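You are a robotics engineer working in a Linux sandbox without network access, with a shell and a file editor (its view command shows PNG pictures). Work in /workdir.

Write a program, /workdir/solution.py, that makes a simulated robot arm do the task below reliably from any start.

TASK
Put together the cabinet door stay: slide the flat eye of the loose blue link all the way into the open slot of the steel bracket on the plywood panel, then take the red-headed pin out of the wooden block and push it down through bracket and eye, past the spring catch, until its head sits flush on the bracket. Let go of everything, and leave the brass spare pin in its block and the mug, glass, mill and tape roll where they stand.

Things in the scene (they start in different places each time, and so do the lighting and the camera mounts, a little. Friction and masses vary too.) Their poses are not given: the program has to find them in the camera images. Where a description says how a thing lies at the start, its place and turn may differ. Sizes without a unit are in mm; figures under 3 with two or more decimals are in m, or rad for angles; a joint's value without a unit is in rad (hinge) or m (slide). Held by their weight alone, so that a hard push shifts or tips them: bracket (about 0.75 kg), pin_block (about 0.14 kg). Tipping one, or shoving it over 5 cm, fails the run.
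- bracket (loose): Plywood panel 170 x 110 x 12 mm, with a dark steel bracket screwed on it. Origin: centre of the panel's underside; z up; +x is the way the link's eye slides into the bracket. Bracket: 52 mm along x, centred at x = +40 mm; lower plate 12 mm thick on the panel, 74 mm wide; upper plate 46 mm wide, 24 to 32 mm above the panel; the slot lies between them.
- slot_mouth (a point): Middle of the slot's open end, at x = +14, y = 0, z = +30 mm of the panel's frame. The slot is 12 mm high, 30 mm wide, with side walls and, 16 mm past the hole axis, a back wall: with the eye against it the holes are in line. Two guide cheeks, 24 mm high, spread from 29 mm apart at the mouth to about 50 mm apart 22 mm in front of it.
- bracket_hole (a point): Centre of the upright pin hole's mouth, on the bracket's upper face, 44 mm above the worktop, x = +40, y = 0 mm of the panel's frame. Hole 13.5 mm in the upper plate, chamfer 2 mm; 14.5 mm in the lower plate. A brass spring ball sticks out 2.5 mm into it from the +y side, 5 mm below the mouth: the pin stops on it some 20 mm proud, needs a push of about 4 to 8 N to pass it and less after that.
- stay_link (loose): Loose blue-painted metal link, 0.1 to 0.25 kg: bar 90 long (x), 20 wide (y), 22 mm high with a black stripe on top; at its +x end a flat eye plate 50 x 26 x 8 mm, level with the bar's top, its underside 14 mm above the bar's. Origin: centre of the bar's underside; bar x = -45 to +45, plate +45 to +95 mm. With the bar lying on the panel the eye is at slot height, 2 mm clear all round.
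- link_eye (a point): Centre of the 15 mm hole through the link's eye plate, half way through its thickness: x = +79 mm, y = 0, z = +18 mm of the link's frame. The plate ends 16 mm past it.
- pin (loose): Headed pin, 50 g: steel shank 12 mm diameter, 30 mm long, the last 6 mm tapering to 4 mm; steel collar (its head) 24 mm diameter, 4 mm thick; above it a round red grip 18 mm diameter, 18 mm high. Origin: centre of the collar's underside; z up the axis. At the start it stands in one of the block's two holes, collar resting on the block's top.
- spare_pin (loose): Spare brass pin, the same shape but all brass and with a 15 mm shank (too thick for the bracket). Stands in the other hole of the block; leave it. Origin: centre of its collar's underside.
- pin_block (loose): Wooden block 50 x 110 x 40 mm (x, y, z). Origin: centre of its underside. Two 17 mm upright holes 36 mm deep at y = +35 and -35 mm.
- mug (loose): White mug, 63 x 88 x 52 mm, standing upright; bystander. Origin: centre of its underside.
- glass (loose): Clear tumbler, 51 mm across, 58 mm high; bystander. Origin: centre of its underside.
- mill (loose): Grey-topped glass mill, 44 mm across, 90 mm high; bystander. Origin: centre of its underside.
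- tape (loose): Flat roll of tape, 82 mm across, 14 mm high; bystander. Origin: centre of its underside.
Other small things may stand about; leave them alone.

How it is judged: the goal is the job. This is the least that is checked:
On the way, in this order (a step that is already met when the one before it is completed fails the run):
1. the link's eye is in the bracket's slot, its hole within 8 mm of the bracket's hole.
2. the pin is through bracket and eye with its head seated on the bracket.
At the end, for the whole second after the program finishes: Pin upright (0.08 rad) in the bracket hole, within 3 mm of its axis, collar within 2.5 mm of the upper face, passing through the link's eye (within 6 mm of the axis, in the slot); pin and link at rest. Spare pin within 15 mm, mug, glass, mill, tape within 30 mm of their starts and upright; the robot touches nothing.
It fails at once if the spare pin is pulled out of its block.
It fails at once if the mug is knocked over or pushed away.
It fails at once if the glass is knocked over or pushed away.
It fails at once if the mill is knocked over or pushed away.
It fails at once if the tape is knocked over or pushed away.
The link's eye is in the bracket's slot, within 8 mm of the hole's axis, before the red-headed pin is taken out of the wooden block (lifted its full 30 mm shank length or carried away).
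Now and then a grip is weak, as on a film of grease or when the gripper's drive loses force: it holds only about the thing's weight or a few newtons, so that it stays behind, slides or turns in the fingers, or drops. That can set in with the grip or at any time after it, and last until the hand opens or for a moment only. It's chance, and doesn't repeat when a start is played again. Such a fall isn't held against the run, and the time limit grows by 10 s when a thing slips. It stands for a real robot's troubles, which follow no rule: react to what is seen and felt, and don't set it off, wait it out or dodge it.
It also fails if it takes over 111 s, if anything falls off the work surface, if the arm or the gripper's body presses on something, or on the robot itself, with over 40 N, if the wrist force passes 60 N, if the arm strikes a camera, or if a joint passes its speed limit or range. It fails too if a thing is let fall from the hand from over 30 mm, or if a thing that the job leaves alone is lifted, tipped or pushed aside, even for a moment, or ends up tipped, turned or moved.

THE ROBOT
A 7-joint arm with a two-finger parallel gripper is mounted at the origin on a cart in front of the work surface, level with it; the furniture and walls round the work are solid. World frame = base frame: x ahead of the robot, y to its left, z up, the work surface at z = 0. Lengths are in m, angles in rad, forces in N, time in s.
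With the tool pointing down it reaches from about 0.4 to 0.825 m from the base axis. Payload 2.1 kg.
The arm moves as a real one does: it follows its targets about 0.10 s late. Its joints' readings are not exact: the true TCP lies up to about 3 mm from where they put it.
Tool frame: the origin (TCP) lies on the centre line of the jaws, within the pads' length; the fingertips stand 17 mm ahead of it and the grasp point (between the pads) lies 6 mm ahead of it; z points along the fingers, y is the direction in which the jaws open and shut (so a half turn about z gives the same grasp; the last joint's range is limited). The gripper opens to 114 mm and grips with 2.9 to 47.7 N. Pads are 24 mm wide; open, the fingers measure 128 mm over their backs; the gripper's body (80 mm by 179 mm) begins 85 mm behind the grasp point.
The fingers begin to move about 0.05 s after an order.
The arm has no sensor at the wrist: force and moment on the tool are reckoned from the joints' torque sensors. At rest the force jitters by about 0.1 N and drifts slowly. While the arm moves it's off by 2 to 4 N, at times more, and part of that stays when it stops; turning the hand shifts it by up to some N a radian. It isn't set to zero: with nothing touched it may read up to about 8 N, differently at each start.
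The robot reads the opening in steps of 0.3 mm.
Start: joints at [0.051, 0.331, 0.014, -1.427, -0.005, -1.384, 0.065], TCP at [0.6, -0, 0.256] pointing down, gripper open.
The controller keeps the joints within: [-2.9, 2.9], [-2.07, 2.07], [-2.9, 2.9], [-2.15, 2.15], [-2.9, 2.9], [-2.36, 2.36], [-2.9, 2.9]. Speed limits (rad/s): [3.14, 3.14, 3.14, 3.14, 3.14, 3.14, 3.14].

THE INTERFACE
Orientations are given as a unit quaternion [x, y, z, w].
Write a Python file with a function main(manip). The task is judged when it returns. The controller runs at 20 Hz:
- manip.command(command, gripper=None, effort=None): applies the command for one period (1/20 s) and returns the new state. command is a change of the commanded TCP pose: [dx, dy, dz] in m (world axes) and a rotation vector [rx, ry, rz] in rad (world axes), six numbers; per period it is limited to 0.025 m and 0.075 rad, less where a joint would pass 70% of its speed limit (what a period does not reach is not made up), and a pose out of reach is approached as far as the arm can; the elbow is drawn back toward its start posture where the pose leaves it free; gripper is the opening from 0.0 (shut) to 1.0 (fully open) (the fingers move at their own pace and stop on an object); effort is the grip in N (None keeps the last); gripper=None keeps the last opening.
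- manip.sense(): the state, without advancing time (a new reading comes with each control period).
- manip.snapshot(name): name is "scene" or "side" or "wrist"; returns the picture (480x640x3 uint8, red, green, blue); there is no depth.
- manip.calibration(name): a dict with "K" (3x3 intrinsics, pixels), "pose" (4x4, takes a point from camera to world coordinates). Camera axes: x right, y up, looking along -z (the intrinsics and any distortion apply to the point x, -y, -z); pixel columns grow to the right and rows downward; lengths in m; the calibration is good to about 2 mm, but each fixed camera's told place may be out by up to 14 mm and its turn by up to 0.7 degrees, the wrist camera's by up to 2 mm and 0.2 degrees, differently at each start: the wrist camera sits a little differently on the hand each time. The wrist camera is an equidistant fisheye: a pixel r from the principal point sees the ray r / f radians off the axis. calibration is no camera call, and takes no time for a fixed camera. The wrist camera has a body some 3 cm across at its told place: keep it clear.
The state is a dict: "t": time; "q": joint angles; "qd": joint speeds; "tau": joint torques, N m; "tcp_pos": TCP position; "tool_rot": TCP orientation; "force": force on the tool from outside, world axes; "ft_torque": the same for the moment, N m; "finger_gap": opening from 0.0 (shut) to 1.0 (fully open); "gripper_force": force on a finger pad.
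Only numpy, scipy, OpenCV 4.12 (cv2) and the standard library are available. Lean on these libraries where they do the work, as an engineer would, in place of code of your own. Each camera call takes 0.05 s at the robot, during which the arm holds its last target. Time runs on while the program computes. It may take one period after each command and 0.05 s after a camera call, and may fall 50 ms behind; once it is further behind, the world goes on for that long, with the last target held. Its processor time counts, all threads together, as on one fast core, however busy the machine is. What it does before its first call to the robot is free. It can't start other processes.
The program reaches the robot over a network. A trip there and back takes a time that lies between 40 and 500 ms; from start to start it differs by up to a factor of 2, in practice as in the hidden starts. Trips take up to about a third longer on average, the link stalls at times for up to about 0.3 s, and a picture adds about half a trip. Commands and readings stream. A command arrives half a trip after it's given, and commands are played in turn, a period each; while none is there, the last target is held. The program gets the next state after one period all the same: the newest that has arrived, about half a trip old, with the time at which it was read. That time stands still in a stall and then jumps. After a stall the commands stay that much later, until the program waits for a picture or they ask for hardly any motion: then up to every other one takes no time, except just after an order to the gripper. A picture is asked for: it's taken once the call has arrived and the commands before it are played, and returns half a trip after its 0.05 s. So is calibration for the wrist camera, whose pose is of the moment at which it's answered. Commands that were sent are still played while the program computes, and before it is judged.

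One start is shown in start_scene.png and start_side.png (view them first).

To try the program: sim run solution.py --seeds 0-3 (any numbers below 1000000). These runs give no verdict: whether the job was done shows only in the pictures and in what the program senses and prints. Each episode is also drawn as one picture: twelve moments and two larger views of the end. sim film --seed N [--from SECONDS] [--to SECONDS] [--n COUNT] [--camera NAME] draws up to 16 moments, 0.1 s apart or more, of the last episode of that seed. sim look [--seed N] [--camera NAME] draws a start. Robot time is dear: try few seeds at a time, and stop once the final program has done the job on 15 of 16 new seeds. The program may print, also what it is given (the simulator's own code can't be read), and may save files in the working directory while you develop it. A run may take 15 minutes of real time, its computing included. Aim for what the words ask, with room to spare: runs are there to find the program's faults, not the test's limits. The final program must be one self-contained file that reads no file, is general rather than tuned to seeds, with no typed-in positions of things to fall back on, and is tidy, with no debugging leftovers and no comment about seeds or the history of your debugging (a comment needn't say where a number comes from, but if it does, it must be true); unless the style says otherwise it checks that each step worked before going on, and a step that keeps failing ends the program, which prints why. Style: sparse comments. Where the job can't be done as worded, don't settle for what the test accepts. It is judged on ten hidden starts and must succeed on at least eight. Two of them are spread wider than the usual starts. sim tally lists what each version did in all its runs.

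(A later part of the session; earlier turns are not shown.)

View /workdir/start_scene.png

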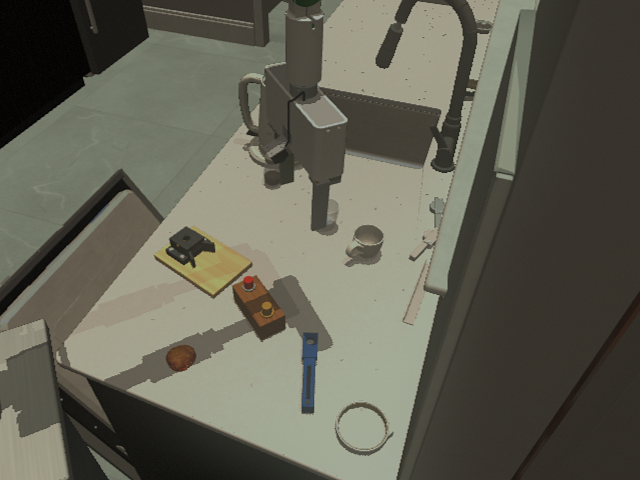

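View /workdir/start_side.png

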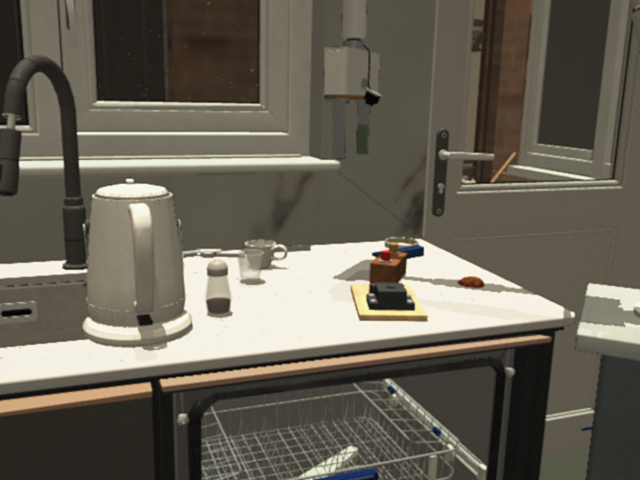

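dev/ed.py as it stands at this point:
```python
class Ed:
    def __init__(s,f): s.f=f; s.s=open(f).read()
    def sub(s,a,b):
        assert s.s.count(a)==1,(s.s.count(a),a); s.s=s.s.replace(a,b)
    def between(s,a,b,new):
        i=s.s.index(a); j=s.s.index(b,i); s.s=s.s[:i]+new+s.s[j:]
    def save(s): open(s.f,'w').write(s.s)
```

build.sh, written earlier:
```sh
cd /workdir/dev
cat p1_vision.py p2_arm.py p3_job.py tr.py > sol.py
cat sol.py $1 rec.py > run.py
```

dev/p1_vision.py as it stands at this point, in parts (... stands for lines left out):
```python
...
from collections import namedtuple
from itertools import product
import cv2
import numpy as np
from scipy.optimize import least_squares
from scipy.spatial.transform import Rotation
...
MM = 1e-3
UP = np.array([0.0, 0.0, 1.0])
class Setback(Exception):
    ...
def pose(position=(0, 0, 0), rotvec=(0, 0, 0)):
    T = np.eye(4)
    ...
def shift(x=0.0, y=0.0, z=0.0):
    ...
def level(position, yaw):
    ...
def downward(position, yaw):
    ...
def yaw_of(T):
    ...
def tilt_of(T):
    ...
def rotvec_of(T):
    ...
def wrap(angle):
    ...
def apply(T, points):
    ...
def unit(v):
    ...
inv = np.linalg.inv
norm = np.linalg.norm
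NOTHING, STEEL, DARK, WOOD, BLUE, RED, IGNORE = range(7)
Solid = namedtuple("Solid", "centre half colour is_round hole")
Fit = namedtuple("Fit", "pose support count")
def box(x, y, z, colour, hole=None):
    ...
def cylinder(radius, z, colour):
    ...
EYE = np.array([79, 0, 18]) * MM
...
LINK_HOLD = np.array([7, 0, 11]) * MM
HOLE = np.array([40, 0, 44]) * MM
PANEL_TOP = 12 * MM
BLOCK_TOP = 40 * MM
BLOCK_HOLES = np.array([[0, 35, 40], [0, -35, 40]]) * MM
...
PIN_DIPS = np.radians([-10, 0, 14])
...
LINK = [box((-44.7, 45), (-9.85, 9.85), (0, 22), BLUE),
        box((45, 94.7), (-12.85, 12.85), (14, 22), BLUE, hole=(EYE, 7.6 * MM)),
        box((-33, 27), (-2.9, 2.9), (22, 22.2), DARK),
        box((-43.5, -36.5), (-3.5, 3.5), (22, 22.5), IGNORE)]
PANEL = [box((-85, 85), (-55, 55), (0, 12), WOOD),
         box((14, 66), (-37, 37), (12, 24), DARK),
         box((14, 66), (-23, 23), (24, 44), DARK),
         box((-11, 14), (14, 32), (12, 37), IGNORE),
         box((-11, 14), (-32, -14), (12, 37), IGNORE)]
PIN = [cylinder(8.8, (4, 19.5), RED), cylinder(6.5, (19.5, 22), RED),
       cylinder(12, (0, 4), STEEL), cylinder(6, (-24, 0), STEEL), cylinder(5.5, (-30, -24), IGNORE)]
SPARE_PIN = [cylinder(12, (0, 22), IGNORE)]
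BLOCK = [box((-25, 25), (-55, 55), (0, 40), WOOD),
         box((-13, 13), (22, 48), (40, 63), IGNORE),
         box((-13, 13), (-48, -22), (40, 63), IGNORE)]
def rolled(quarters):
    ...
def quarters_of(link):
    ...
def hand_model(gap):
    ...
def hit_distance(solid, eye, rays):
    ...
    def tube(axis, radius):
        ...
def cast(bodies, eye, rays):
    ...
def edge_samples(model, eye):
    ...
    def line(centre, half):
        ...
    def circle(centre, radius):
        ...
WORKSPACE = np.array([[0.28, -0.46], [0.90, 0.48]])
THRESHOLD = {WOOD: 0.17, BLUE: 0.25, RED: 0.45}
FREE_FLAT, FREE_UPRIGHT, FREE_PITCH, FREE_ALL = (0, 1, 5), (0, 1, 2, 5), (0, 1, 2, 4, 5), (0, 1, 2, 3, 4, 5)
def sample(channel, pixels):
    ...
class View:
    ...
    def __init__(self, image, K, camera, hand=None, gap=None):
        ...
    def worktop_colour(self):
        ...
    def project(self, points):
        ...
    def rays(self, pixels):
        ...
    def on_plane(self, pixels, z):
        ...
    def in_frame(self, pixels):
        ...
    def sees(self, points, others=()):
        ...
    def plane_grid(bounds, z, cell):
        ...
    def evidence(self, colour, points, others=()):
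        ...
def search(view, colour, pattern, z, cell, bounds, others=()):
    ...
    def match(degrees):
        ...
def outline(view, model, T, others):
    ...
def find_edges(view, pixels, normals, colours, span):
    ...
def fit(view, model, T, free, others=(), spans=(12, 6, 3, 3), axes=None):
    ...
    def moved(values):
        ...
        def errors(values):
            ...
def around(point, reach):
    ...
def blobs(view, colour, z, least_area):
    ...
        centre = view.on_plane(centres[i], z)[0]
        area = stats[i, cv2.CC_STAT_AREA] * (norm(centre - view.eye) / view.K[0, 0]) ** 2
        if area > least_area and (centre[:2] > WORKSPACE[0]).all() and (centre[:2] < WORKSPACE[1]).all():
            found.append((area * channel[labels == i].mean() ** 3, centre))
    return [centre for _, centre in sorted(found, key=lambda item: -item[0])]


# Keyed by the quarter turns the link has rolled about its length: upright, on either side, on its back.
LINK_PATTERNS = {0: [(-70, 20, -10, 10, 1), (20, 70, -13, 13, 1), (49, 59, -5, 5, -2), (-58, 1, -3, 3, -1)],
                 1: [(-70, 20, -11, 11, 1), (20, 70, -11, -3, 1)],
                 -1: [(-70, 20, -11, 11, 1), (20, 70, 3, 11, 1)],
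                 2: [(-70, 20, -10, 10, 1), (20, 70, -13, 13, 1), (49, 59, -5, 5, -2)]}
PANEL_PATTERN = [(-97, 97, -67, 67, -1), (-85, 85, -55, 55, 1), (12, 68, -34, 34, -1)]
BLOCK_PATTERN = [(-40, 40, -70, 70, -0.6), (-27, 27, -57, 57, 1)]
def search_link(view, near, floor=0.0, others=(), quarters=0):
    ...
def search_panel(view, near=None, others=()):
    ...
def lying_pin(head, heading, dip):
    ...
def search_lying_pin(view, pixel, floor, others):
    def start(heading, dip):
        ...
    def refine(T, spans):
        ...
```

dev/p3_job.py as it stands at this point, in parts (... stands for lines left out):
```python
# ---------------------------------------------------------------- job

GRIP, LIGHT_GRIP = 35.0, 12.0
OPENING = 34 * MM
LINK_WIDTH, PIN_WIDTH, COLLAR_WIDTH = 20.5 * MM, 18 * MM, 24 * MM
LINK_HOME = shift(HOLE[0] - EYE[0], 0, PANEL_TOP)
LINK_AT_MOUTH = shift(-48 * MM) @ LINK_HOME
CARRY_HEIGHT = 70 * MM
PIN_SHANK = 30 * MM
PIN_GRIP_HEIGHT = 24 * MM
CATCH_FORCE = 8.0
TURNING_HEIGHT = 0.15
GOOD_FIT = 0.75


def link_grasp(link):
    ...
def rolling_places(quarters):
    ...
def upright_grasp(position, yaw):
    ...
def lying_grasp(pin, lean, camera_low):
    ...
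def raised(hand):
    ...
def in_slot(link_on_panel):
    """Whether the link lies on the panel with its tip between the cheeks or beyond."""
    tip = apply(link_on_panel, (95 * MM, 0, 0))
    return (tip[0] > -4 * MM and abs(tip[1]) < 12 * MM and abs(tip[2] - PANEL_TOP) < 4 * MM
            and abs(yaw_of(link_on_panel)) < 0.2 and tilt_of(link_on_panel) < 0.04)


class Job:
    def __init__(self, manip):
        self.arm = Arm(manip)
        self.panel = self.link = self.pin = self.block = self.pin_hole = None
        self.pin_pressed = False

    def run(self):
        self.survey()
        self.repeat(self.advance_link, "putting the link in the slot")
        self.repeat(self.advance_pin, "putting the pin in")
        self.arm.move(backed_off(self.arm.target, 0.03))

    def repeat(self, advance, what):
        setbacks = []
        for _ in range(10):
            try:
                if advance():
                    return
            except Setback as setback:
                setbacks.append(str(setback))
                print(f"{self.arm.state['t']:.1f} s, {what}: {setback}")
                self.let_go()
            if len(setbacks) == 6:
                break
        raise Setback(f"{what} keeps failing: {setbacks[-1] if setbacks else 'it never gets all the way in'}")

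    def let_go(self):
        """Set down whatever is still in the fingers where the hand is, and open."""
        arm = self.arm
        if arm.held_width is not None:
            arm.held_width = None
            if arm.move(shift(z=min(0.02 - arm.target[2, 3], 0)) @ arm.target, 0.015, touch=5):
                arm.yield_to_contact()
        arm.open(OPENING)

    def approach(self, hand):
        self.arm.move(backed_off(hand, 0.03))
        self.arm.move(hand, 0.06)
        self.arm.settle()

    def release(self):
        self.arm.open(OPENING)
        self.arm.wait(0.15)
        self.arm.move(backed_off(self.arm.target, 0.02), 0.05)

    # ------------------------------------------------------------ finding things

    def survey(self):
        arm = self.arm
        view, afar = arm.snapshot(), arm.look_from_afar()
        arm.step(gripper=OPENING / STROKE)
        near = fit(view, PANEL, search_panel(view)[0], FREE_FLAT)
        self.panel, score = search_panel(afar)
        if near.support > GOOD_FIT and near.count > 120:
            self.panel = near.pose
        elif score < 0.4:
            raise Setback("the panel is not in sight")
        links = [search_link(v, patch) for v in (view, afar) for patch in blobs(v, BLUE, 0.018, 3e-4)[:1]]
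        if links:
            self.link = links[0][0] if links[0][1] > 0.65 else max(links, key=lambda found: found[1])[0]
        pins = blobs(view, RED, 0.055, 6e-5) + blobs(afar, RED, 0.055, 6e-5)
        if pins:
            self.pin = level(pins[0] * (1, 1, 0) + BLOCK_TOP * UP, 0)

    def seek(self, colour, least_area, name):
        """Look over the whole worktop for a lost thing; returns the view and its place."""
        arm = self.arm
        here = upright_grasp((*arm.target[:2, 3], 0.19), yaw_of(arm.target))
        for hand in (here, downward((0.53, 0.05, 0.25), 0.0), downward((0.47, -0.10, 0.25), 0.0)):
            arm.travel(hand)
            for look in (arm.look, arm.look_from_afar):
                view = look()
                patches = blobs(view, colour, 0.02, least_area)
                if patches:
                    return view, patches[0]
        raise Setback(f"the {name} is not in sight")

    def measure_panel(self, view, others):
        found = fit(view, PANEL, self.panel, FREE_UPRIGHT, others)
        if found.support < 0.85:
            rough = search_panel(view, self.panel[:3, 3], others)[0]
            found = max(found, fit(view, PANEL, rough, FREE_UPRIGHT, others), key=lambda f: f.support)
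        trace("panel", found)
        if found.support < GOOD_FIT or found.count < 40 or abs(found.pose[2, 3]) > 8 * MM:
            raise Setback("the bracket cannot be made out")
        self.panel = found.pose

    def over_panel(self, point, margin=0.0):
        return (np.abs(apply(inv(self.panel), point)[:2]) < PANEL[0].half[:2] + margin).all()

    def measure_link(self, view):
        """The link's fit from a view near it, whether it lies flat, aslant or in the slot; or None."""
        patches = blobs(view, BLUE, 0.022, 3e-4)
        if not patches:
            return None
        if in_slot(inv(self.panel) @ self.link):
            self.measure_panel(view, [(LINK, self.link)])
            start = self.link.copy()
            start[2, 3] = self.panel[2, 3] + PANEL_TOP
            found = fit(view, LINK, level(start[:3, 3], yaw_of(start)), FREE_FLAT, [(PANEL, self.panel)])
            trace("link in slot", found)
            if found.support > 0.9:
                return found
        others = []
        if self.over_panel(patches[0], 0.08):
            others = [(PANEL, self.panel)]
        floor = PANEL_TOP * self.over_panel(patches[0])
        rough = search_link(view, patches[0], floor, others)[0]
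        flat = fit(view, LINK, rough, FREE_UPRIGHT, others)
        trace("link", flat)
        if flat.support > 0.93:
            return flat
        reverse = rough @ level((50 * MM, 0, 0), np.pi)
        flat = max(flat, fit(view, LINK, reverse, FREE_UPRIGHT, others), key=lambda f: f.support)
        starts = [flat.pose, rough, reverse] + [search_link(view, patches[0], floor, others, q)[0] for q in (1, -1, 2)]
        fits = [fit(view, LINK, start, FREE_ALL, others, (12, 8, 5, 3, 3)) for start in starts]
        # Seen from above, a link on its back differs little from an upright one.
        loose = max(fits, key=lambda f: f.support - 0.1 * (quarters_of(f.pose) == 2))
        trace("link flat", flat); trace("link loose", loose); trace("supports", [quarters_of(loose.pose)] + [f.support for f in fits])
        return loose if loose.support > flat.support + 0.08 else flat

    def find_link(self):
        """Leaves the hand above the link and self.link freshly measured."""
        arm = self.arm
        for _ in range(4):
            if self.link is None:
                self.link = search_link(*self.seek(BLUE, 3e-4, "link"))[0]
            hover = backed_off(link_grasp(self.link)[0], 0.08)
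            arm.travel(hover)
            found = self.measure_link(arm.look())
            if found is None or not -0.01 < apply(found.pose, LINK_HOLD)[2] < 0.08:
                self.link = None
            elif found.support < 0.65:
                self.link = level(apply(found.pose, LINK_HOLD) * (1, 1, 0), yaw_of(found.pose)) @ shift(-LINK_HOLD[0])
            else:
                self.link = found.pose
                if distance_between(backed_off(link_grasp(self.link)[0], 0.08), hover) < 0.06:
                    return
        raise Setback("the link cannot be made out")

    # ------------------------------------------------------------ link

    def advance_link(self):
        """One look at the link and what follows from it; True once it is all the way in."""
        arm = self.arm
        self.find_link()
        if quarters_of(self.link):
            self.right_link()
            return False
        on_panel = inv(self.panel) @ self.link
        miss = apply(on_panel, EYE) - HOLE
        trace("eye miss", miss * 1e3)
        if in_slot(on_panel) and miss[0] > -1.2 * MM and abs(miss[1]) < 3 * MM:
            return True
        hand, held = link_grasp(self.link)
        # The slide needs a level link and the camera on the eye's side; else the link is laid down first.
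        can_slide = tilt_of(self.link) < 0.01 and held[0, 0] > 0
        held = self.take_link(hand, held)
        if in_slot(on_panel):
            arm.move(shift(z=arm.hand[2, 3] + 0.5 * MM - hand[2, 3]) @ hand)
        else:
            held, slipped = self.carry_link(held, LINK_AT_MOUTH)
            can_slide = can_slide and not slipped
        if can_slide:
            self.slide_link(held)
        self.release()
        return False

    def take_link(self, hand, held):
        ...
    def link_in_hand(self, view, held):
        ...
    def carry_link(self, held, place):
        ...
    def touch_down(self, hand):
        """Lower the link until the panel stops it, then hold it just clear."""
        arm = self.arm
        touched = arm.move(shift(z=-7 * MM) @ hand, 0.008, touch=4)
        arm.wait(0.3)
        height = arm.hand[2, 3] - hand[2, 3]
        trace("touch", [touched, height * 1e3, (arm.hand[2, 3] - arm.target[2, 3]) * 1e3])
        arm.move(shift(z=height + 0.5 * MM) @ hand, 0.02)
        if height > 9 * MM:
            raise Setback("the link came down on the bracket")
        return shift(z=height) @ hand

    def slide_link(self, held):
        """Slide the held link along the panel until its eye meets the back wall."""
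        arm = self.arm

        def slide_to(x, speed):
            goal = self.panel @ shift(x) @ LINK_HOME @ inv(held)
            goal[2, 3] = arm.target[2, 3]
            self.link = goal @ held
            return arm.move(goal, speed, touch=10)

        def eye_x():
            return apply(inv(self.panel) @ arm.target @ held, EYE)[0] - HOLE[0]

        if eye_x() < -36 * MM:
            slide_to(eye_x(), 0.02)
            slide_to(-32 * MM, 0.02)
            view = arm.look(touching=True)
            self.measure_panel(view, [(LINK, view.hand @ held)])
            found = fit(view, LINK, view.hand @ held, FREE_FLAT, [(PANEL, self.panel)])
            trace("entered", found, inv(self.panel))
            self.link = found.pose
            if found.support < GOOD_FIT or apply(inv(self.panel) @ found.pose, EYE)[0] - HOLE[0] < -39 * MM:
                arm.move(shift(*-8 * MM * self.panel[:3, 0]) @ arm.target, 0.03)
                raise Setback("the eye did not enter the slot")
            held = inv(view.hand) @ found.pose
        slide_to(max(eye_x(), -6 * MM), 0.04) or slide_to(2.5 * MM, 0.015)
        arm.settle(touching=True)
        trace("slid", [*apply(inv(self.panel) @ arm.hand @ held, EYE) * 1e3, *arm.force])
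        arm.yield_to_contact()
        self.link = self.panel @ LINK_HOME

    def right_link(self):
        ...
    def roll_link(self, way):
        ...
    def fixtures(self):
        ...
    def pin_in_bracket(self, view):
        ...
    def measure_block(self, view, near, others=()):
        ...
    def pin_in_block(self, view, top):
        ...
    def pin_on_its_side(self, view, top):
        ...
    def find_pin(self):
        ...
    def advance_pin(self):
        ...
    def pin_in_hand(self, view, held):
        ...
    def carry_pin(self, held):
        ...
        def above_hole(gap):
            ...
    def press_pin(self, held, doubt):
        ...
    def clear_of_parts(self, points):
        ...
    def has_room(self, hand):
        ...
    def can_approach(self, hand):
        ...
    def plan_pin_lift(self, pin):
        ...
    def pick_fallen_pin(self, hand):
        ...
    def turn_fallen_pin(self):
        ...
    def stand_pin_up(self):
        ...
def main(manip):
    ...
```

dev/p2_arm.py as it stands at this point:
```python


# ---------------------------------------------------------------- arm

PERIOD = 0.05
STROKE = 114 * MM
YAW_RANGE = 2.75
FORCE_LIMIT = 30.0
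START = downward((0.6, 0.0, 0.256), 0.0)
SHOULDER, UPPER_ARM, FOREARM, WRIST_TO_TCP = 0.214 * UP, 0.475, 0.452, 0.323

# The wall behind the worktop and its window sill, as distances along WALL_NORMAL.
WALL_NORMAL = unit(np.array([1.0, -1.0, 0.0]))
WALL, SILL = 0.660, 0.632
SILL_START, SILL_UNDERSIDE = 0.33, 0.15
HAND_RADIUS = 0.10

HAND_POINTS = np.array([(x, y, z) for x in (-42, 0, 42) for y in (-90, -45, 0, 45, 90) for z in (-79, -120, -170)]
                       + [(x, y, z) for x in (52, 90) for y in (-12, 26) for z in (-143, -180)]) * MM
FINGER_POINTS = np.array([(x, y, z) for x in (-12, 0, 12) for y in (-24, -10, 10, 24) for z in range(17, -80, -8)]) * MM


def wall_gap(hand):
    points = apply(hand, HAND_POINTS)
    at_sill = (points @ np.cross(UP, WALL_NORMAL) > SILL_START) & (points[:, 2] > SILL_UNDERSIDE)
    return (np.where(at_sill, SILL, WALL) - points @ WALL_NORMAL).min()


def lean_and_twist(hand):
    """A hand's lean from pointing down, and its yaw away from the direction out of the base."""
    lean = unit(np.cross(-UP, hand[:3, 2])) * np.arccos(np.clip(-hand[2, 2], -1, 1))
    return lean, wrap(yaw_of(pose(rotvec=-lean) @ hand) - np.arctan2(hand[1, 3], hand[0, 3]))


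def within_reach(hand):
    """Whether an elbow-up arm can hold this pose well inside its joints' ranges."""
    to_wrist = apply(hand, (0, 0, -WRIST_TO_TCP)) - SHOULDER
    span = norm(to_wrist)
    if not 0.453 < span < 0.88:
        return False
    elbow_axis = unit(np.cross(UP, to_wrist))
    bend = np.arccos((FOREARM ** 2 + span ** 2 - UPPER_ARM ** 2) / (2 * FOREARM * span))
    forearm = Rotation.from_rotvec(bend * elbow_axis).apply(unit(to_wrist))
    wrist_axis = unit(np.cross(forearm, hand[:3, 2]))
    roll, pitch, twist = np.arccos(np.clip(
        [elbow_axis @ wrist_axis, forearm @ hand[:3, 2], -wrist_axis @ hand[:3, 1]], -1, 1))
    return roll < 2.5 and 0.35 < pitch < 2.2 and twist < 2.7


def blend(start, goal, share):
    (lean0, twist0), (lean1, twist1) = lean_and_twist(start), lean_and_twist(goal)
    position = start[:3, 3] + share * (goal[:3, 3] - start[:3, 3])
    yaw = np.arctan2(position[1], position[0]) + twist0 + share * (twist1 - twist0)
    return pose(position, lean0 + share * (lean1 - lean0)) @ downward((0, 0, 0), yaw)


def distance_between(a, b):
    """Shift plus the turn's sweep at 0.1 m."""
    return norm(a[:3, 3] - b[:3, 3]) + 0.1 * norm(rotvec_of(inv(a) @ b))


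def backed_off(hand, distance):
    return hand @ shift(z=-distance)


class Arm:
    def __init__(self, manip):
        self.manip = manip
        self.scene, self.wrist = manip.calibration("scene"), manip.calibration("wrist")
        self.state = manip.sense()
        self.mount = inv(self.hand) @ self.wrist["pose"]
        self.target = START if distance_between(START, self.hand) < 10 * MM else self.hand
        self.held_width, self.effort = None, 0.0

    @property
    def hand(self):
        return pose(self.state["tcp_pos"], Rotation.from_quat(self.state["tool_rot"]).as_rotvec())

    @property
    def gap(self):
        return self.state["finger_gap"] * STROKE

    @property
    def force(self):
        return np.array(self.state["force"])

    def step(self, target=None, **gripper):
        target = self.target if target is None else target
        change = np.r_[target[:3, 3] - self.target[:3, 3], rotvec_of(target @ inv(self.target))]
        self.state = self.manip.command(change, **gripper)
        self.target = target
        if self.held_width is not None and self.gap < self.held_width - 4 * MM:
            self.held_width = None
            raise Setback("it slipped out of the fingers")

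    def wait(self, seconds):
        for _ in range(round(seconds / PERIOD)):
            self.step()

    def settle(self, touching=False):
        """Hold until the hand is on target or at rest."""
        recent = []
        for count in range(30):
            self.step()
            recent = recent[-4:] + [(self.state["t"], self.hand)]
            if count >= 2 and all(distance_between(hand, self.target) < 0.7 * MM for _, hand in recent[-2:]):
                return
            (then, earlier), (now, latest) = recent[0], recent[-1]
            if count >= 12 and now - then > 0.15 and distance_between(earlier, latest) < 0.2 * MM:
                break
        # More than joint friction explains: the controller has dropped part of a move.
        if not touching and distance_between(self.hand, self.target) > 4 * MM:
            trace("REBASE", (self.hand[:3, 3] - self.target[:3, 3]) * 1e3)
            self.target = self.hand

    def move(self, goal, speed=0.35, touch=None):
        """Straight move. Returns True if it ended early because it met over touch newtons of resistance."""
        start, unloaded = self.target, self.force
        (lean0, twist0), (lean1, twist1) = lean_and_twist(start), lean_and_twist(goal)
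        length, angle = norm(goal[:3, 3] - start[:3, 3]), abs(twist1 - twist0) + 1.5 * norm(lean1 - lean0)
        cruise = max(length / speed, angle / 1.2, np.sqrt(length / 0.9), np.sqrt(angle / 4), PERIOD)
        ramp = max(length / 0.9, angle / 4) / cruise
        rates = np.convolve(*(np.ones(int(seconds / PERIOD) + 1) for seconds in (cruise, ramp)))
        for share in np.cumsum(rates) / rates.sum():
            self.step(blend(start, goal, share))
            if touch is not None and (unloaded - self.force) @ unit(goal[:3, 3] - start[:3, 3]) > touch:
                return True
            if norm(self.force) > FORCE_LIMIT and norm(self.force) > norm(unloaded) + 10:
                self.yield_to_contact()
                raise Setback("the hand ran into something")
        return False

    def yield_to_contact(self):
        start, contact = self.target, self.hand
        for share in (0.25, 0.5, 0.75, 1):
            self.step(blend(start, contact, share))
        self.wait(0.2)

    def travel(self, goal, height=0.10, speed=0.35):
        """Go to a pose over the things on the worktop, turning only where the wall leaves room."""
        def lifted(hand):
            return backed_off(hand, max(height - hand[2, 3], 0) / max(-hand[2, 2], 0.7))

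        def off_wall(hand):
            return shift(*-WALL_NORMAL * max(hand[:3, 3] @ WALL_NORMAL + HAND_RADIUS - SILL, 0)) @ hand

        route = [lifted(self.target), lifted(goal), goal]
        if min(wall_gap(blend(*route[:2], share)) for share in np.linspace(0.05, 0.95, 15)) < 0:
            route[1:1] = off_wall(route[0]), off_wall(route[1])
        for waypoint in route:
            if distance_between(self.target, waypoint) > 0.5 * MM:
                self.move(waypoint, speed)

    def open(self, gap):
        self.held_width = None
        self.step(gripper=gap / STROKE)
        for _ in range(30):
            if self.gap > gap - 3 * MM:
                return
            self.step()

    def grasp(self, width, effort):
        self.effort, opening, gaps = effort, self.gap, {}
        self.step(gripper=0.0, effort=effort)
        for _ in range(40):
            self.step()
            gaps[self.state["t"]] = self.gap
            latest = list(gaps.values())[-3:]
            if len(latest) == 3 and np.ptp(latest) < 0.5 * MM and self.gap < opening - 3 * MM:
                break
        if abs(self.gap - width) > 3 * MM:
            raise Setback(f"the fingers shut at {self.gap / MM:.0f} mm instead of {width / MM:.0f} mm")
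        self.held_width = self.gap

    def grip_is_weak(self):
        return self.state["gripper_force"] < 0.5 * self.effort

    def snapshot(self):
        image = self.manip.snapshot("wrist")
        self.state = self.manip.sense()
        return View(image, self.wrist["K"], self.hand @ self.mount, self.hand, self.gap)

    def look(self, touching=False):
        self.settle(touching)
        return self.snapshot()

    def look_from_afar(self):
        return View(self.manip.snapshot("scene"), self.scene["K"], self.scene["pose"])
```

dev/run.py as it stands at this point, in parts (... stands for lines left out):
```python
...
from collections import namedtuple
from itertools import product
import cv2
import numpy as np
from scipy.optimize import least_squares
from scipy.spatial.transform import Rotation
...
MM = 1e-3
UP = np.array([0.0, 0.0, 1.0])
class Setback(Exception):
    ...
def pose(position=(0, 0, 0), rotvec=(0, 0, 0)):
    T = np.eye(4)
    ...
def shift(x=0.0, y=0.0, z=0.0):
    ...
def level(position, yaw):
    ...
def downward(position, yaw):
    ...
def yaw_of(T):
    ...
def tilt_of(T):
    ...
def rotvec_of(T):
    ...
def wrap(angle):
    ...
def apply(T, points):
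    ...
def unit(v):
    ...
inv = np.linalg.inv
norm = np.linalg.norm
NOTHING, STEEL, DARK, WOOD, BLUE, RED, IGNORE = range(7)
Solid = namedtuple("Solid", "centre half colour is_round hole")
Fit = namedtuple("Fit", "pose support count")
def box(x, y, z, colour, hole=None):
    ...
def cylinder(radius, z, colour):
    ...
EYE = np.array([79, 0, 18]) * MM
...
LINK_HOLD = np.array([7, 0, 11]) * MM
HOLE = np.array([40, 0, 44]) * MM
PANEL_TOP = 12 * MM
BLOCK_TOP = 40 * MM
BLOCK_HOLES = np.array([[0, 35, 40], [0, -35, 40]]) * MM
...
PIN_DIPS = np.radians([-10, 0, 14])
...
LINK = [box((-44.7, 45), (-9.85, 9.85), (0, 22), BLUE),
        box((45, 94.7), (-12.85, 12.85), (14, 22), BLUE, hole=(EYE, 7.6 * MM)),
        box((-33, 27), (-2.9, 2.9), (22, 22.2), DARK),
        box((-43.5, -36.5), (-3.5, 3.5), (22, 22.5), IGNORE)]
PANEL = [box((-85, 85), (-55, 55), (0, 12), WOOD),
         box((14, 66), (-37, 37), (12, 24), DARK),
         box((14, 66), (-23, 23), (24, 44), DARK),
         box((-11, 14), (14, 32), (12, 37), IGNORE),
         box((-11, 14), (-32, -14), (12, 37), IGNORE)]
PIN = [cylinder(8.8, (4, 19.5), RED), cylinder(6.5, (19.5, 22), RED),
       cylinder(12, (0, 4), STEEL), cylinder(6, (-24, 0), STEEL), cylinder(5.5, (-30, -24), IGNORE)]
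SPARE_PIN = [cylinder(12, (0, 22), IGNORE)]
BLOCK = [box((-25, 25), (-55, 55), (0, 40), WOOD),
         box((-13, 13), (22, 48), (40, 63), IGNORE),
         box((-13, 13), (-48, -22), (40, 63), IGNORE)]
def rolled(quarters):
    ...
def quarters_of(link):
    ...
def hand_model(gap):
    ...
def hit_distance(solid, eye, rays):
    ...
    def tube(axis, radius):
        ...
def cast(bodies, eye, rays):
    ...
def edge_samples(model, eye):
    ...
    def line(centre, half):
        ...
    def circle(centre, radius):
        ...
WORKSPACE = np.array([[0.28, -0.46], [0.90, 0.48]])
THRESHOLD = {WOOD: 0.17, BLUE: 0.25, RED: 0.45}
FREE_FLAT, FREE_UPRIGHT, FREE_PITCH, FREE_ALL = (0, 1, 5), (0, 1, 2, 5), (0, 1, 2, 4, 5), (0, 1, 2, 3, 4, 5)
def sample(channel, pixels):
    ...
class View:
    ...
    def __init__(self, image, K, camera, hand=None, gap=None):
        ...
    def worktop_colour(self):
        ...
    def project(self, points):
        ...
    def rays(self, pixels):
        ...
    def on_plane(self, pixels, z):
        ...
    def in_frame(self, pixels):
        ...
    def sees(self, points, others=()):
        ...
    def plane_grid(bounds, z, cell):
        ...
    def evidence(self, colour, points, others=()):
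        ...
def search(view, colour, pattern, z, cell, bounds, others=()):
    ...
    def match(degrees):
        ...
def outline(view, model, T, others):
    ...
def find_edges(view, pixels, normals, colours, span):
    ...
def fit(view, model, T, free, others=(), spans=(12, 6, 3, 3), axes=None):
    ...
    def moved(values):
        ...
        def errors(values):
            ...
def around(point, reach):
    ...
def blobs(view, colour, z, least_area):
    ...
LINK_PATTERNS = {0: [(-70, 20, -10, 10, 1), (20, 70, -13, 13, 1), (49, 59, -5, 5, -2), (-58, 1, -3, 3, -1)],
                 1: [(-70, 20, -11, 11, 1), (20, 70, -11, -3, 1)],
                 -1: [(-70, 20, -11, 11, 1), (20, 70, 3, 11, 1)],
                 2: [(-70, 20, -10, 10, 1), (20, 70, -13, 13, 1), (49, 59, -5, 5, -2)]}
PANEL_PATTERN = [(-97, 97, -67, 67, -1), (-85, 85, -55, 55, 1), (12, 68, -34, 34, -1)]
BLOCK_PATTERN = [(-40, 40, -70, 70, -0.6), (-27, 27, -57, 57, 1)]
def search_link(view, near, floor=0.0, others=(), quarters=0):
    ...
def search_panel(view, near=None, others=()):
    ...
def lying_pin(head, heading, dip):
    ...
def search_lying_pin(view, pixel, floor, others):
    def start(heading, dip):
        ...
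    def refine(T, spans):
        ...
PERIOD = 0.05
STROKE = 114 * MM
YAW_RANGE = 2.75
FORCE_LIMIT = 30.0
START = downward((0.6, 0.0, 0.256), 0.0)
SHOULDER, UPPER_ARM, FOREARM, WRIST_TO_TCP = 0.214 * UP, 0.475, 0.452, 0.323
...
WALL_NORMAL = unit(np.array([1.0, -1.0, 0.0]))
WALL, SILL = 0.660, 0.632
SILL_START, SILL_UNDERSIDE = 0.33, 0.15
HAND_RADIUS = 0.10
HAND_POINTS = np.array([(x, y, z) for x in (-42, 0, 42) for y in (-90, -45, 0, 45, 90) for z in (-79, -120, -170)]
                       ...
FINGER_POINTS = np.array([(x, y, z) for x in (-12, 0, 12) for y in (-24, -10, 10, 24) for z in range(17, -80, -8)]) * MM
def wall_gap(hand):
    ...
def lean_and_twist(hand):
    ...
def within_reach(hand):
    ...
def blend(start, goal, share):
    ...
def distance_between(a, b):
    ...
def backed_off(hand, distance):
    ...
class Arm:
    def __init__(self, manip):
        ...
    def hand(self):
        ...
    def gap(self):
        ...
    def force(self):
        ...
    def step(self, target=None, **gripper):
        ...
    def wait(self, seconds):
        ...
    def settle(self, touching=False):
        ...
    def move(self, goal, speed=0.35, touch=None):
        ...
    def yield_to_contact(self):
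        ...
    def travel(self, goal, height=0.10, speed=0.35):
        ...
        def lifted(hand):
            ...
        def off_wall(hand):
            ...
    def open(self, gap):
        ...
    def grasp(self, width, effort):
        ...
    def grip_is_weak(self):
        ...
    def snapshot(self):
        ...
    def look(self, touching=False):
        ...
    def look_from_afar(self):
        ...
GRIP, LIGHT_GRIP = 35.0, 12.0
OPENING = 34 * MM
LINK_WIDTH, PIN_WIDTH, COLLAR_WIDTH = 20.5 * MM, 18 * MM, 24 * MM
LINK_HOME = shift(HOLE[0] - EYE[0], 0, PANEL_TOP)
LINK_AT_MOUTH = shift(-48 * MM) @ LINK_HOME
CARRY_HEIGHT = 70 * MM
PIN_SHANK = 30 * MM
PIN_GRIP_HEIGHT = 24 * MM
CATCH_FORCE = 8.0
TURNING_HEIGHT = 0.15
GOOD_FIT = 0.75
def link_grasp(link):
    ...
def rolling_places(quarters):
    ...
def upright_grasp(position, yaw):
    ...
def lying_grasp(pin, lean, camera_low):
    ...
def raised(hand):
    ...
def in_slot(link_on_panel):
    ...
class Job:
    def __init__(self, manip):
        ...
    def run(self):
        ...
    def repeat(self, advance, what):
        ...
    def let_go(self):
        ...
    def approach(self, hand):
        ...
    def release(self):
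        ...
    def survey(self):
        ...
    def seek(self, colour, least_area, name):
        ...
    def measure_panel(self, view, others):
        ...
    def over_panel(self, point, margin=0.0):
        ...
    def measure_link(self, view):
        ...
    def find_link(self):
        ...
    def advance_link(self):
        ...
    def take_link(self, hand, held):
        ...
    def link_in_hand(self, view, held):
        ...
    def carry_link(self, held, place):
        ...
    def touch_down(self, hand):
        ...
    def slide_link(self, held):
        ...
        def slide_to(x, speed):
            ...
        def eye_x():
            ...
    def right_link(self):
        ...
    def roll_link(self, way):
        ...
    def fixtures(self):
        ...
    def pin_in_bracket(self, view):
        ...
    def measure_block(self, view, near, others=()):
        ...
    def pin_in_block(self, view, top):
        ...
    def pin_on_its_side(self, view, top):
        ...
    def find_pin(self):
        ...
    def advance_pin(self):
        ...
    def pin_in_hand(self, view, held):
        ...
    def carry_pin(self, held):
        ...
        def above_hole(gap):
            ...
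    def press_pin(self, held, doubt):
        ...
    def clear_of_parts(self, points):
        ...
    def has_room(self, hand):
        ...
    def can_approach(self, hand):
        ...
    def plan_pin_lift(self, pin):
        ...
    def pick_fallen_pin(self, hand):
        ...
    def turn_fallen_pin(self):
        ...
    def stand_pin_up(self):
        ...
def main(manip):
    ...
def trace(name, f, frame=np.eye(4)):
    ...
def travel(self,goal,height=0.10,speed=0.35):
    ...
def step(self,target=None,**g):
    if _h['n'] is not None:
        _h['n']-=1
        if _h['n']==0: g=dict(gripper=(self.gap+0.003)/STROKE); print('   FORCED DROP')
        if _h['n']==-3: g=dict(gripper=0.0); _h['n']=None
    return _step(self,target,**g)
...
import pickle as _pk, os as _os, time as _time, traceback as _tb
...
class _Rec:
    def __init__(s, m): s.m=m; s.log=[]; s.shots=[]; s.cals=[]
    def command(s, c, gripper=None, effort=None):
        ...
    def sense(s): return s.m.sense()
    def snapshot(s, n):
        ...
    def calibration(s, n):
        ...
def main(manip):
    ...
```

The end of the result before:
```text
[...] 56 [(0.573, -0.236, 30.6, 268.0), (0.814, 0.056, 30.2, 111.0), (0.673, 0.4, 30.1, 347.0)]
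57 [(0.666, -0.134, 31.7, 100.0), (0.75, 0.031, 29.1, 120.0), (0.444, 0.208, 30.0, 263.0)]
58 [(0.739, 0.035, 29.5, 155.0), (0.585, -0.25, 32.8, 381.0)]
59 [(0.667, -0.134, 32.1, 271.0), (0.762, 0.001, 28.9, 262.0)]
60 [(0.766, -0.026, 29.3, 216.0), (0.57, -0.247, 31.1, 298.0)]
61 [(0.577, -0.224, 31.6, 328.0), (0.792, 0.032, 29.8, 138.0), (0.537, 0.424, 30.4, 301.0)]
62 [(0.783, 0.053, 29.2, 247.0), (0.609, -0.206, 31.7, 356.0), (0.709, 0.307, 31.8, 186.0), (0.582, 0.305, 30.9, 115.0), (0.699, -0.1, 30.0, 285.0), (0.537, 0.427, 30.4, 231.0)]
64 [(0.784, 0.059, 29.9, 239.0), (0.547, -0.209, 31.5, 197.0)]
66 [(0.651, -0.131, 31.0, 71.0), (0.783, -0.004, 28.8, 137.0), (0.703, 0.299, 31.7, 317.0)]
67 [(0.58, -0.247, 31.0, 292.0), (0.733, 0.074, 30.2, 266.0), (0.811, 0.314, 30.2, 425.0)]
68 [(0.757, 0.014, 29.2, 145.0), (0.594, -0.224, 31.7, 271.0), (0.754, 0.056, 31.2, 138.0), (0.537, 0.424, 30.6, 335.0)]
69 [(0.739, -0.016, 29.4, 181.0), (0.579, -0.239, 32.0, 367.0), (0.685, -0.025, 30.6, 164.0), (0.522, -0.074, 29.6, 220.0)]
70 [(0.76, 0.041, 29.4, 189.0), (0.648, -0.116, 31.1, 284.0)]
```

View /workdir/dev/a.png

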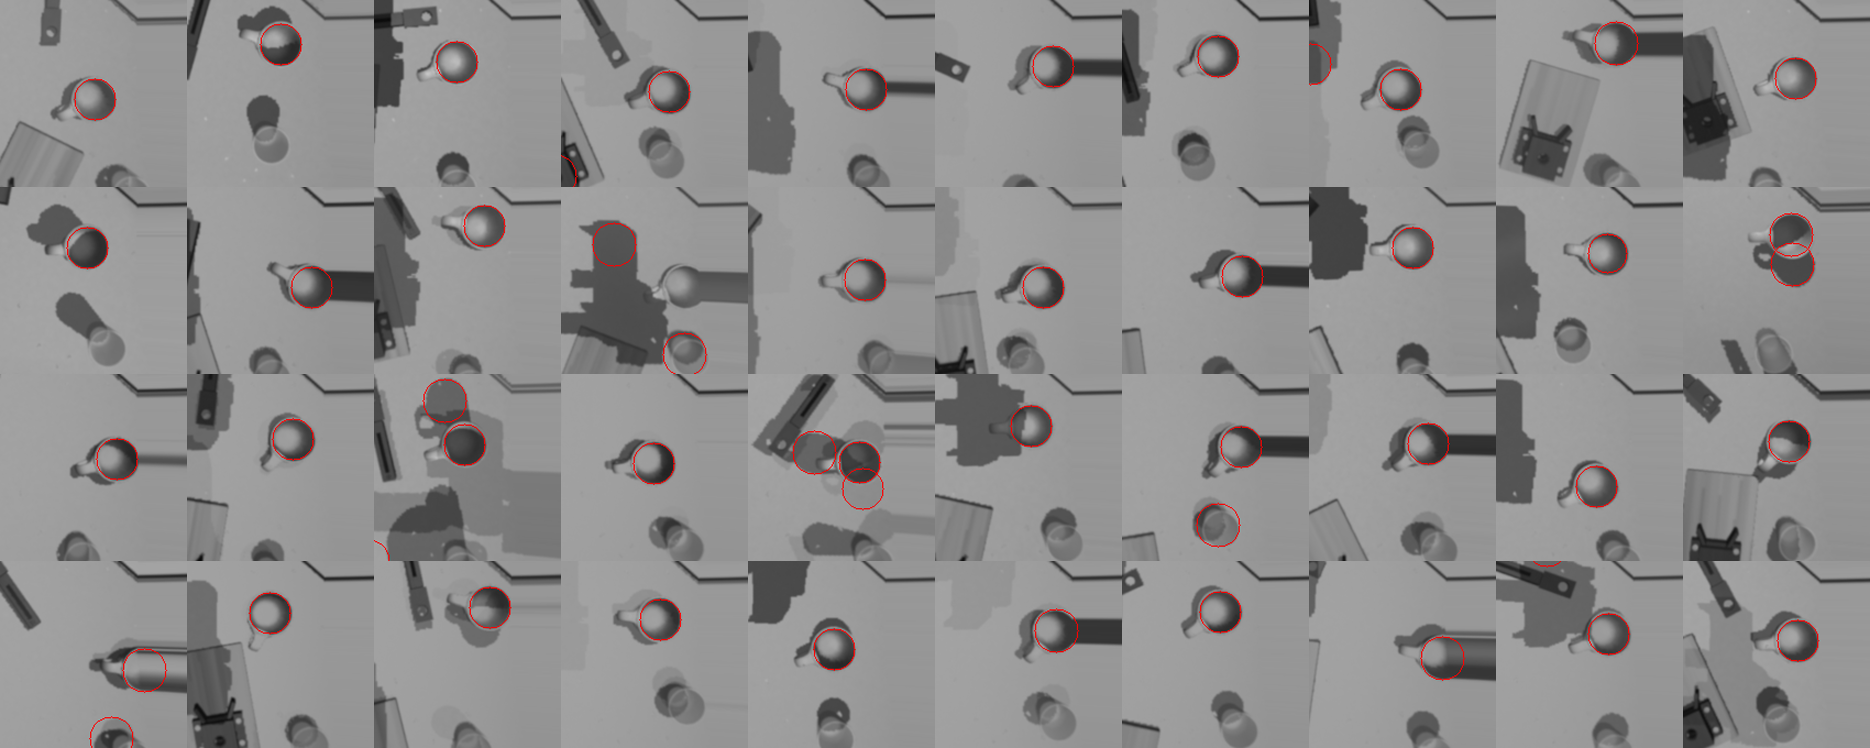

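```bash
cd /workdir/dev; python3 - <<'E'
from ed import Ed
e=Ed('p1_vision.py')
e.sub("# Keyed by the quarter","""def round_things(view):
    \"\"\"Where the mug and the tape roll may be, going by their rims.\"\"\"
    grid = view.plane_grid(WORKSPACE, 0.05, 1.5 * MM)
    grey = np.clip(160 * sample(view.rgb, view.project(grid)).mean(2), 0, 255).astype(np.uint8)
    circles = cv2.HoughCircles(grey, cv2.HOUGH_GRADIENT_ALT, 1, 20, param1=60, param2=0.6, minRadius=18, maxRadius=24)
    if circles is None:
        return []
    return [grid[0, 0] + 1.5 * MM * np.array([column, row, 0]) for column, row, _ in circles[0]]


# Keyed by the quarter""")
e.save()

e=Ed('p3_job.py')
e.sub("CARRY_HEIGHT = 70 * MM\n","LANE_END = apply(LINK_AT_MOUTH, (-45 * MM, 0, 0))\nMUG_REACH, BLOCK_REACH = 57 * MM, 95 * MM\nPANEL_SHIFT_LIMIT = 19 * MM\nCARRY_HEIGHT = 70 * MM\nSLIDING_GAP = 1.2 * MM\n")
e.sub('''        self.survey()
        self.repeat(self.advance_link''','''        crowded = self.survey()
        if crowded:
            self.repeat(self.clear_lane, "making room behind the panel")
        self.repeat(self.advance_link''')
e.sub("self.panel = self.link = self.pin = self.block = self.pin_hole = None","self.panel = self.link = self.pin = self.block = None\n        self.panel_goal = self.pin_hole = None")
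e.between("    def survey(self):","        links = [",'''    def survey(self):
        """First rough poses. Returns whether something may stand where the link's tail will come down."""
        arm = self.arm
        view, afar = arm.snapshot(), arm.look_from_afar()
        arm.step(gripper=OPENING / STROKE)
        near = fit(view, PANEL, search_panel(view)[0], FREE_FLAT)
        self.panel, score = search_panel(afar)
        if near.support > GOOD_FIT and (score < 0.5 or distance_between(near.pose, self.panel) < 0.08):
            self.panel = near.pose
        elif score < 0.35:
            raise Setback("the panel is not in sight")
''')
e.sub('''            self.pin = level(pins[0] * (1, 1, 0) + BLOCK_TOP * UP, 0)
''','''            self.pin = level(pins[0] * (1, 1, 0) + BLOCK_TOP * UP, 0)
        lane_end = apply(self.panel, LANE_END)
        nearby = [(centre, MUG_REACH) for centre in round_things(view)] + [(pin, BLOCK_REACH) for pin in pins[:1]]
        return not pins or any(norm((centre - lane_end)[:2]) < reach + 0.03 for centre, reach in nearby)
''')
e.sub('''    # ------------------------------------------------------------ link
''','''    # ------------------------------------------------------------ panel

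    def lane_shortfall(self, view):
        """How far the panel must move for the link's tail to miss what stands behind it."""
        lane = apply(self.panel, np.array([(x, y, 0) for x in range(-137, -114) for y in (-13, 0, 13)]) * MM)
        blocked = np.zeros(len(lane), bool)
        for centre in round_things(view):
            blocked |= norm((lane - centre)[:, :2], axis=1) < MUG_REACH
        self.measure_block(view, apply(self.panel, LANE_END))
        if self.block is not None:
            blocked |= (np.abs(apply(inv(self.block), lane))[:, :2] < BLOCK[0].half[:2]).all(1)
        reach = apply(inv(self.panel), lane[blocked])[:, 0]
        return min(reach.max() + 5 * MM - LANE_END[0], PANEL_SHIFT_LIMIT) if blocked.any() else 0.0

    def clear_lane(self):
        """Ease the panel forward, away from what stands behind it; True once there is room."""
        arm = self.arm
        arm.travel(upright_grasp(apply(self.panel, (-0.13, 0, 0.19)), yaw_of(self.panel)))
        view = arm.look()
        self.measure_panel(view, [])
        if self.panel_goal is None:
            self.panel_goal = apply(self.panel, (self.lane_shortfall(view), 0, 0))
        remaining = apply(inv(self.panel), self.panel_goal)[0]
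        trace("lane", [remaining * 1e3])
        if remaining < 3 * MM:
            return True
        at_mouth = self.panel @ downward((2 * MM, 0, 48 * MM), 0)
        arm.step(gripper=0.0)
        arm.travel(at_mouth @ shift(-8 * MM, 0, -0.05))
        self.approach(at_mouth @ shift(-8 * MM))
        arm.push_to(at_mouth @ shift(remaining), 0.012)
        self.panel = self.panel @ shift(apply(inv(at_mouth), arm.hand[:3, 3])[0])
        arm.move(arm.hand @ shift(-6 * MM), 0.04)
        arm.move(backed_off(arm.target, 0.04), 0.1)
        arm.open(OPENING)
        return False

    # ------------------------------------------------------------ link
''')
e.sub('''        if flat.support > 0.93:
            return flat
''','''        if flat.support > 0.93 and self.lies_flat(flat.pose):
            return flat
''')
e.sub("return loose if loose.support > flat.support + 0.08 else flat","return flat if self.lies_flat(flat.pose) and flat.support > loose.support - 0.08 else loose")
e.sub("    def measure_link(self",'''    def lies_flat(self, link):
        floor = PANEL_TOP * self.over_panel(apply(link, LINK_HOLD))
        return tilt_of(link) < 0.01 and abs(link[2, 3] - floor) < 7 * MM

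    def measure_link(self''')
e.sub("can_slide = tilt_of(self.link) < 0.01 and held[0, 0] > 0","can_slide = self.lies_flat(self.link) and held[0, 0] > 0")
e.sub("arm.hand[2, 3] + 0.5 * MM - hand[2, 3]","arm.hand[2, 3] + SLIDING_GAP - hand[2, 3]")
e.sub("height + 0.5 * MM) @ hand","height + SLIDING_GAP) @ hand")
e.between("        def slide_to(x, speed):","        def eye_x():",'''        def eye_at(x):
            goal = self.panel @ shift(x) @ LINK_HOME @ inv(held)
            goal[2, 3] = arm.target[2, 3]
            return goal

''')
e.sub("""            slide_to(eye_x(), 0.02)
            slide_to(-32 * MM, 0.02)
""","""            arm.move(eye_at(eye_x()), 0.02)
            arm.move(eye_at(-32 * MM), 0.02, touch=10)
""")
e.between("        slide_to(max(","        trace(\"slid\"","""        if not arm.move(eye_at(max(eye_x(), -8 * MM)), 0.04, touch=10):
            arm.push_to(eye_at(0.0), 0.015)
""")
e.save()

e=Ed('p2_arm.py')
e.sub("    def yield_to_contact(self):",'''    def push_to(self, goal, speed):
        """Move against light resistance, aiming past the goal by as much as the arm gives."""
        way = unit(goal[:3, 3] - self.target[:3, 3])
        extra = 2 * MM
        for _ in range(2):
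            stopped = self.move(shift(*extra * way) @ goal, speed, touch=12)
            self.settle(touching=True)
            short = (goal[:3, 3] - self.hand[:3, 3]) @ way
            if stopped or short < 1 * MM:
                return
            extra += min(short + 1 * MM, 6 * MM)

    def yield_to_contact(self):''')
e.save()
E
cat > hook_misc.py <<'E'

# ---- development: drop the pin on the way, force a turn on the worktop, then drop it into the hole
_travel=Arm.travel; _step=Arm.step; _plan=Job.plan_pin_lift; _press=Job.press_pin; _h={'n':None,'pin':0,'plan':0,'press':0}
def travel(self,goal,height=0.10,speed=0.35):
    if speed==0.25 and _h['pin']<1 and self.scene['pose'][0,3]*1e6%10000//1 % 2 == _PAR: _h['pin']+=1; _h['n']=16
    _travel(self,goal,height,speed)
def step(self,target=None,**g):
    if _h['n'] is not None:
        _h['n']-=1
        if _h['n']==0: g=dict(gripper=(self.gap+0.003)/STROKE); print('   FORCED DROP')
        if _h['n']==-3: g=dict(gripper=0.0); _h['n']=None
    return _step(self,target,**g)
def plan(self,pin):
    _h['plan']+=1
    return None if _h['plan']==1 else _plan(self,pin)
def press(self,held,doubt):
    if _h['press']<1 and not _h['pin']: _h['press']+=1; _h['n']=1; self.arm.wait(1.5)
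    _press(self,held,doubt)
_PAR=0
Arm.travel=travel; Arm.step=step; Job.plan_pin_lift=plan; Job.press_pin=press
E
sh build.sh hook_misc.py; cd ..; time sim run dev/run.py --seeds 1,36,43,69 | grep -v -e 'pin slide' -e 'pin held' -e gripped -e 'link flat' -e 'in block' -e 'held firm'
```

```text
seed 1: ran (100.56 s, 1.66 s of it while the program computed)
  peaks (forces smoothed over 0.04 s; joint_speed as a share of its limit): {'wrist_N': 11.14, 'joint_speed': 0.38}
  printed:
         4.1 #2 panel [662.5 203.4   0. ] [0.    0.    2.028] 1.00 236
         4.2 #2 block [689.  149.5 -27.9] [ 0.    0.   -1.11] 0.68 140
         4.2 #2 lane [19.]
        13.9 #3 panel [652.9 220.8   0.6] [0.    0.    2.028] 1.00 228
        13.9 #3 lane [-0.86]
        16.8 #4 link [ 700.3 -111.     0.7] [0.   0.   1.62] 0.98 339
        16.8 #4 eye miss [-286.13   72.56  -25.9 ]
        23.8 #6 panel [652.5 221.7   0.2] [0.    0.    2.027] 0.99 156
        27.0 #6 touch [1.   0.53 3.21]
        29.2 #7 panel [652.5 221.8   0.1] [0.    0.    2.028] 1.00 158
        29.2 #7 entered [-70.6   0.5  12.4] [ 0.001 -0.001 -0.   ] 0.99 218
        31.6 #7 slid [41.66  0.19 31.    0.34  4.73 -4.11]
        35.4 #8 panel [652.1 223.2  -0.1] [0.    0.    2.028] 0.99 239
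        35.4 #8 link in slot [668.2 187.9  11.9] [0.    0.    2.024] 1.00 228
        35.4 #8 eye miss [  0.26   0.76 -14.  ]
        37.9 #9 block [ 540.1 -224.8    0.1] [-0.    -0.    -2.965] 1.00 101
       FORCED DROP
    42.4 s, putting the pin in: it slipped out of the fingers
        46.4 #13 pin lying [552.5  12.4  12.4] [ 1.319 -1.348  1.107] 0.85 96
        46.4 #13 dip [-10.]
        60.2 #14 pin lying [551.   12.8  12.4] [ 1.855 -0.888  1.556] 0.85 94
        60.2 #14 dip [-10.]
        60.2 #14 plan [ 0.29  0.23 -0.    2.23  0.97 -0.97  0.   -2.  ]
        73.0 #15 pin leaning [ 3.   1.  -0.3] [ 0.    0.05 -0.  ] 0.79 87
        73.0 #15 block [-3.6 -2.   0. ] [0.    0.    0.001] 0.59 140
        84.4 #16 block [ 540.1 -224.3    0. ] [-0.    -0.    -2.964] 1.00 105
        91.8 #19 panel [652.1 223.4  -0.2] [0.    0.    2.027] 0.99 204
        95.8 #19 press [ 0.21 13.6  -0.91 -0.48 13.6 ]
        98.7 #20 panel [651.9 223.    0.1] [0.    0.    2.034] 0.99 195
        98.7 #20 pin in bracket [39.9 -0.8 45.7] [ 0.  0. -0.] 0.99 67
    The link is in the slot and the pin is seated.
    END t=99.1 rec 112521_4678
seed 36: stopped at 16.23 s: the force at the wrist passed 60 N (16.23 s, 0.38 s of it while the program computed)
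  peaks (forces smoothed over 0.04 s; joint_speed as a share of its limit): {'wrist_N': 60.04, 'joint_speed': 0.37}
  printed:
         3.8 #2 panel [482.2 149.9  -0.3] [0.    0.    1.483] 1.00 224
         3.9 #2 block [482.4  91.5   0.7] [0.    0.    1.483] 0.47 140
         3.9 #2 lane [-0.]
         6.2 #3 link [ 568.5 -219.1   -2.1] [0.    0.    1.661] 1.00 355
         6.2 #3 eye miss [-322.24 -104.42  -27.77]
        12.3 #5 panel [482.3 150.4  -1.4] [0.    0.    1.482] 1.00 243
        13.8 #5 REBASE [2.98 3.3  7.05]
        14.8 #5 touch [ 1.   10.87  5.58]
    15.2 s, putting the link in the slot: the link came down on the bracket
seed 43: ran (38.56 s, 0.76 s of it while the program computed)
  peaks (forces smoothed over 0.04 s; joint_speed as a share of its limit): {'wrist_N': 14.48, 'joint_speed': 0.35}
  printed:
         3.2 #2 link [ 509.7 -107.1   -1.1] [0.    0.    0.285] 1.00 352
         3.2 #2 eye miss [-147.11   67.31  -27.09]
         8.6 #4 panel [611.1  41.    0.1] [0.    0.    1.917] 1.00 247
        11.8 #4 touch [ 1.   -1.06  2.4 ]
        14.5 #5 panel [611.1  40.6   0. ] [0.    0.    1.917] 1.00 202
        14.6 #5 entered [-70.8  -0.3  13.7] [-0.001  0.     0.   ] 1.00 203
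        16.7 #5 slid [39.91  0.45 30.77  0.66 -3.57 -1.81]
        19.5 #6 panel [611.   40.9  -0.2] [0.    0.    1.915] 1.00 239
        19.6 #6 link in slot [623.5   4.3  11.8] [0.    0.    1.914] 1.00 234
        19.6 #6 eye miss [  0.38   0.44 -14.  ]
        21.2 #7 block [473.2  -8.3  -0.1] [-0.    -0.    -2.386] 1.00 107
        26.7 #10 panel [611.5  40.8  -0.2] [0.    0.    1.916] 0.97 204
       FORCED DROP
    27.9 s, putting the pin in: it slipped out of the fingers
        30.0 #11 panel [611.5  40.7  -0.2] [0.    0.    1.913] 0.97 197
        30.0 #11 pin in bracket [39.8 -0.1 56.6] [ 0.  0. -0.] 0.97 67
        34.1 #11 press [-2.41 11.04  1.55  1.1  11.04]
        36.7 #12 panel [611.5  40.8  -0.1] [0.    0.    1.914] 0.96 197
        36.7 #12 pin in bracket [39.7 -0.6 45.6] [ 0.  0. -0.] 1.00 66
    The link is in the slot and the pin is seated.
    END t=37.1 rec 112329_0139
seed 69: ran (48.85 s, 0.68 s of it while the program computed)
  peaks (forces smoothed over 0.04 s; joint_speed as a share of its limit): {'wrist_N': 14.65, 'joint_speed': 0.38}
  printed:
         2.9 #2 link [ 646.4 -164.8    1.1] [-0.    -0.    -3.056] 0.96 313
         2.9 #2 eye miss [-449.4   125.26  -24.88]
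         9.9 #4 panel [590.1 255.5  -0. ] [0.    0.    1.812] 0.96 114
        13.5 #4 touch [1.   1.06 3.74]
        19.7 #5 panel [590.9 257.7  -0.6] [0.    0.    1.811] 0.97 291
        19.7 #5 link in slot [613.1 172.5  11.4] [0.    0.    1.814] 0.99 344
        19.7 #5 eye miss [-49.05  -1.08 -14.  ]
        24.3 #6 panel [591.1 256.6  -0.6] [0.    0.    1.811] 0.97 203
        24.3 #6 entered [-69.7  -0.2  13. ] [-0.     0.     0.001] 0.99 198
        26.5 #6 slid [41.2  -0.14 30.8  -3.44  3.28 -0.24]
        29.7 #7 panel [591.3 257.6  -0.1] [0.    0.    1.811] 0.96 239
        29.8 #7 link in slot [600.1 220.   11.9] [0.    0.    1.809] 1.00 234
        29.8 #7 eye miss [  0.37   0.28 -14.  ]
        32.0 #8 block [509.9 -47.    0.2] [0.    0.    3.041] 1.00 111
        38.6 #11 panel [591.  257.5  -0.2] [0.    0.    1.811] 0.99 205
       FORCED DROP
        44.1 #11 press [ 1.42 14.04 -2.25 -1.33 14.04]
        47.0 #12 panel [591.3 257.7  -0.2] [0.    0.    1.812] 0.97 199
        47.0 #12 pin in bracket [39.9 -0.7 45.8] [0. 0. 0.] 1.00 66
    The link is in the slot and the pin is seated.
    END t=47.4 rec 112413_1199
seed 1 drawn, picture: /workdir/pics/film_24_1.png
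seed 36 drawn, picture: /workdir/pics/film_24_36.png
seed 43 drawn, picture: /workdir/pics/film_24_43.png
seed 69 drawn, picture: /workdir/pics/film_24_69.png
4 run

real	3m47.158s
user	0m0.041s
sys	0m0.005s
```

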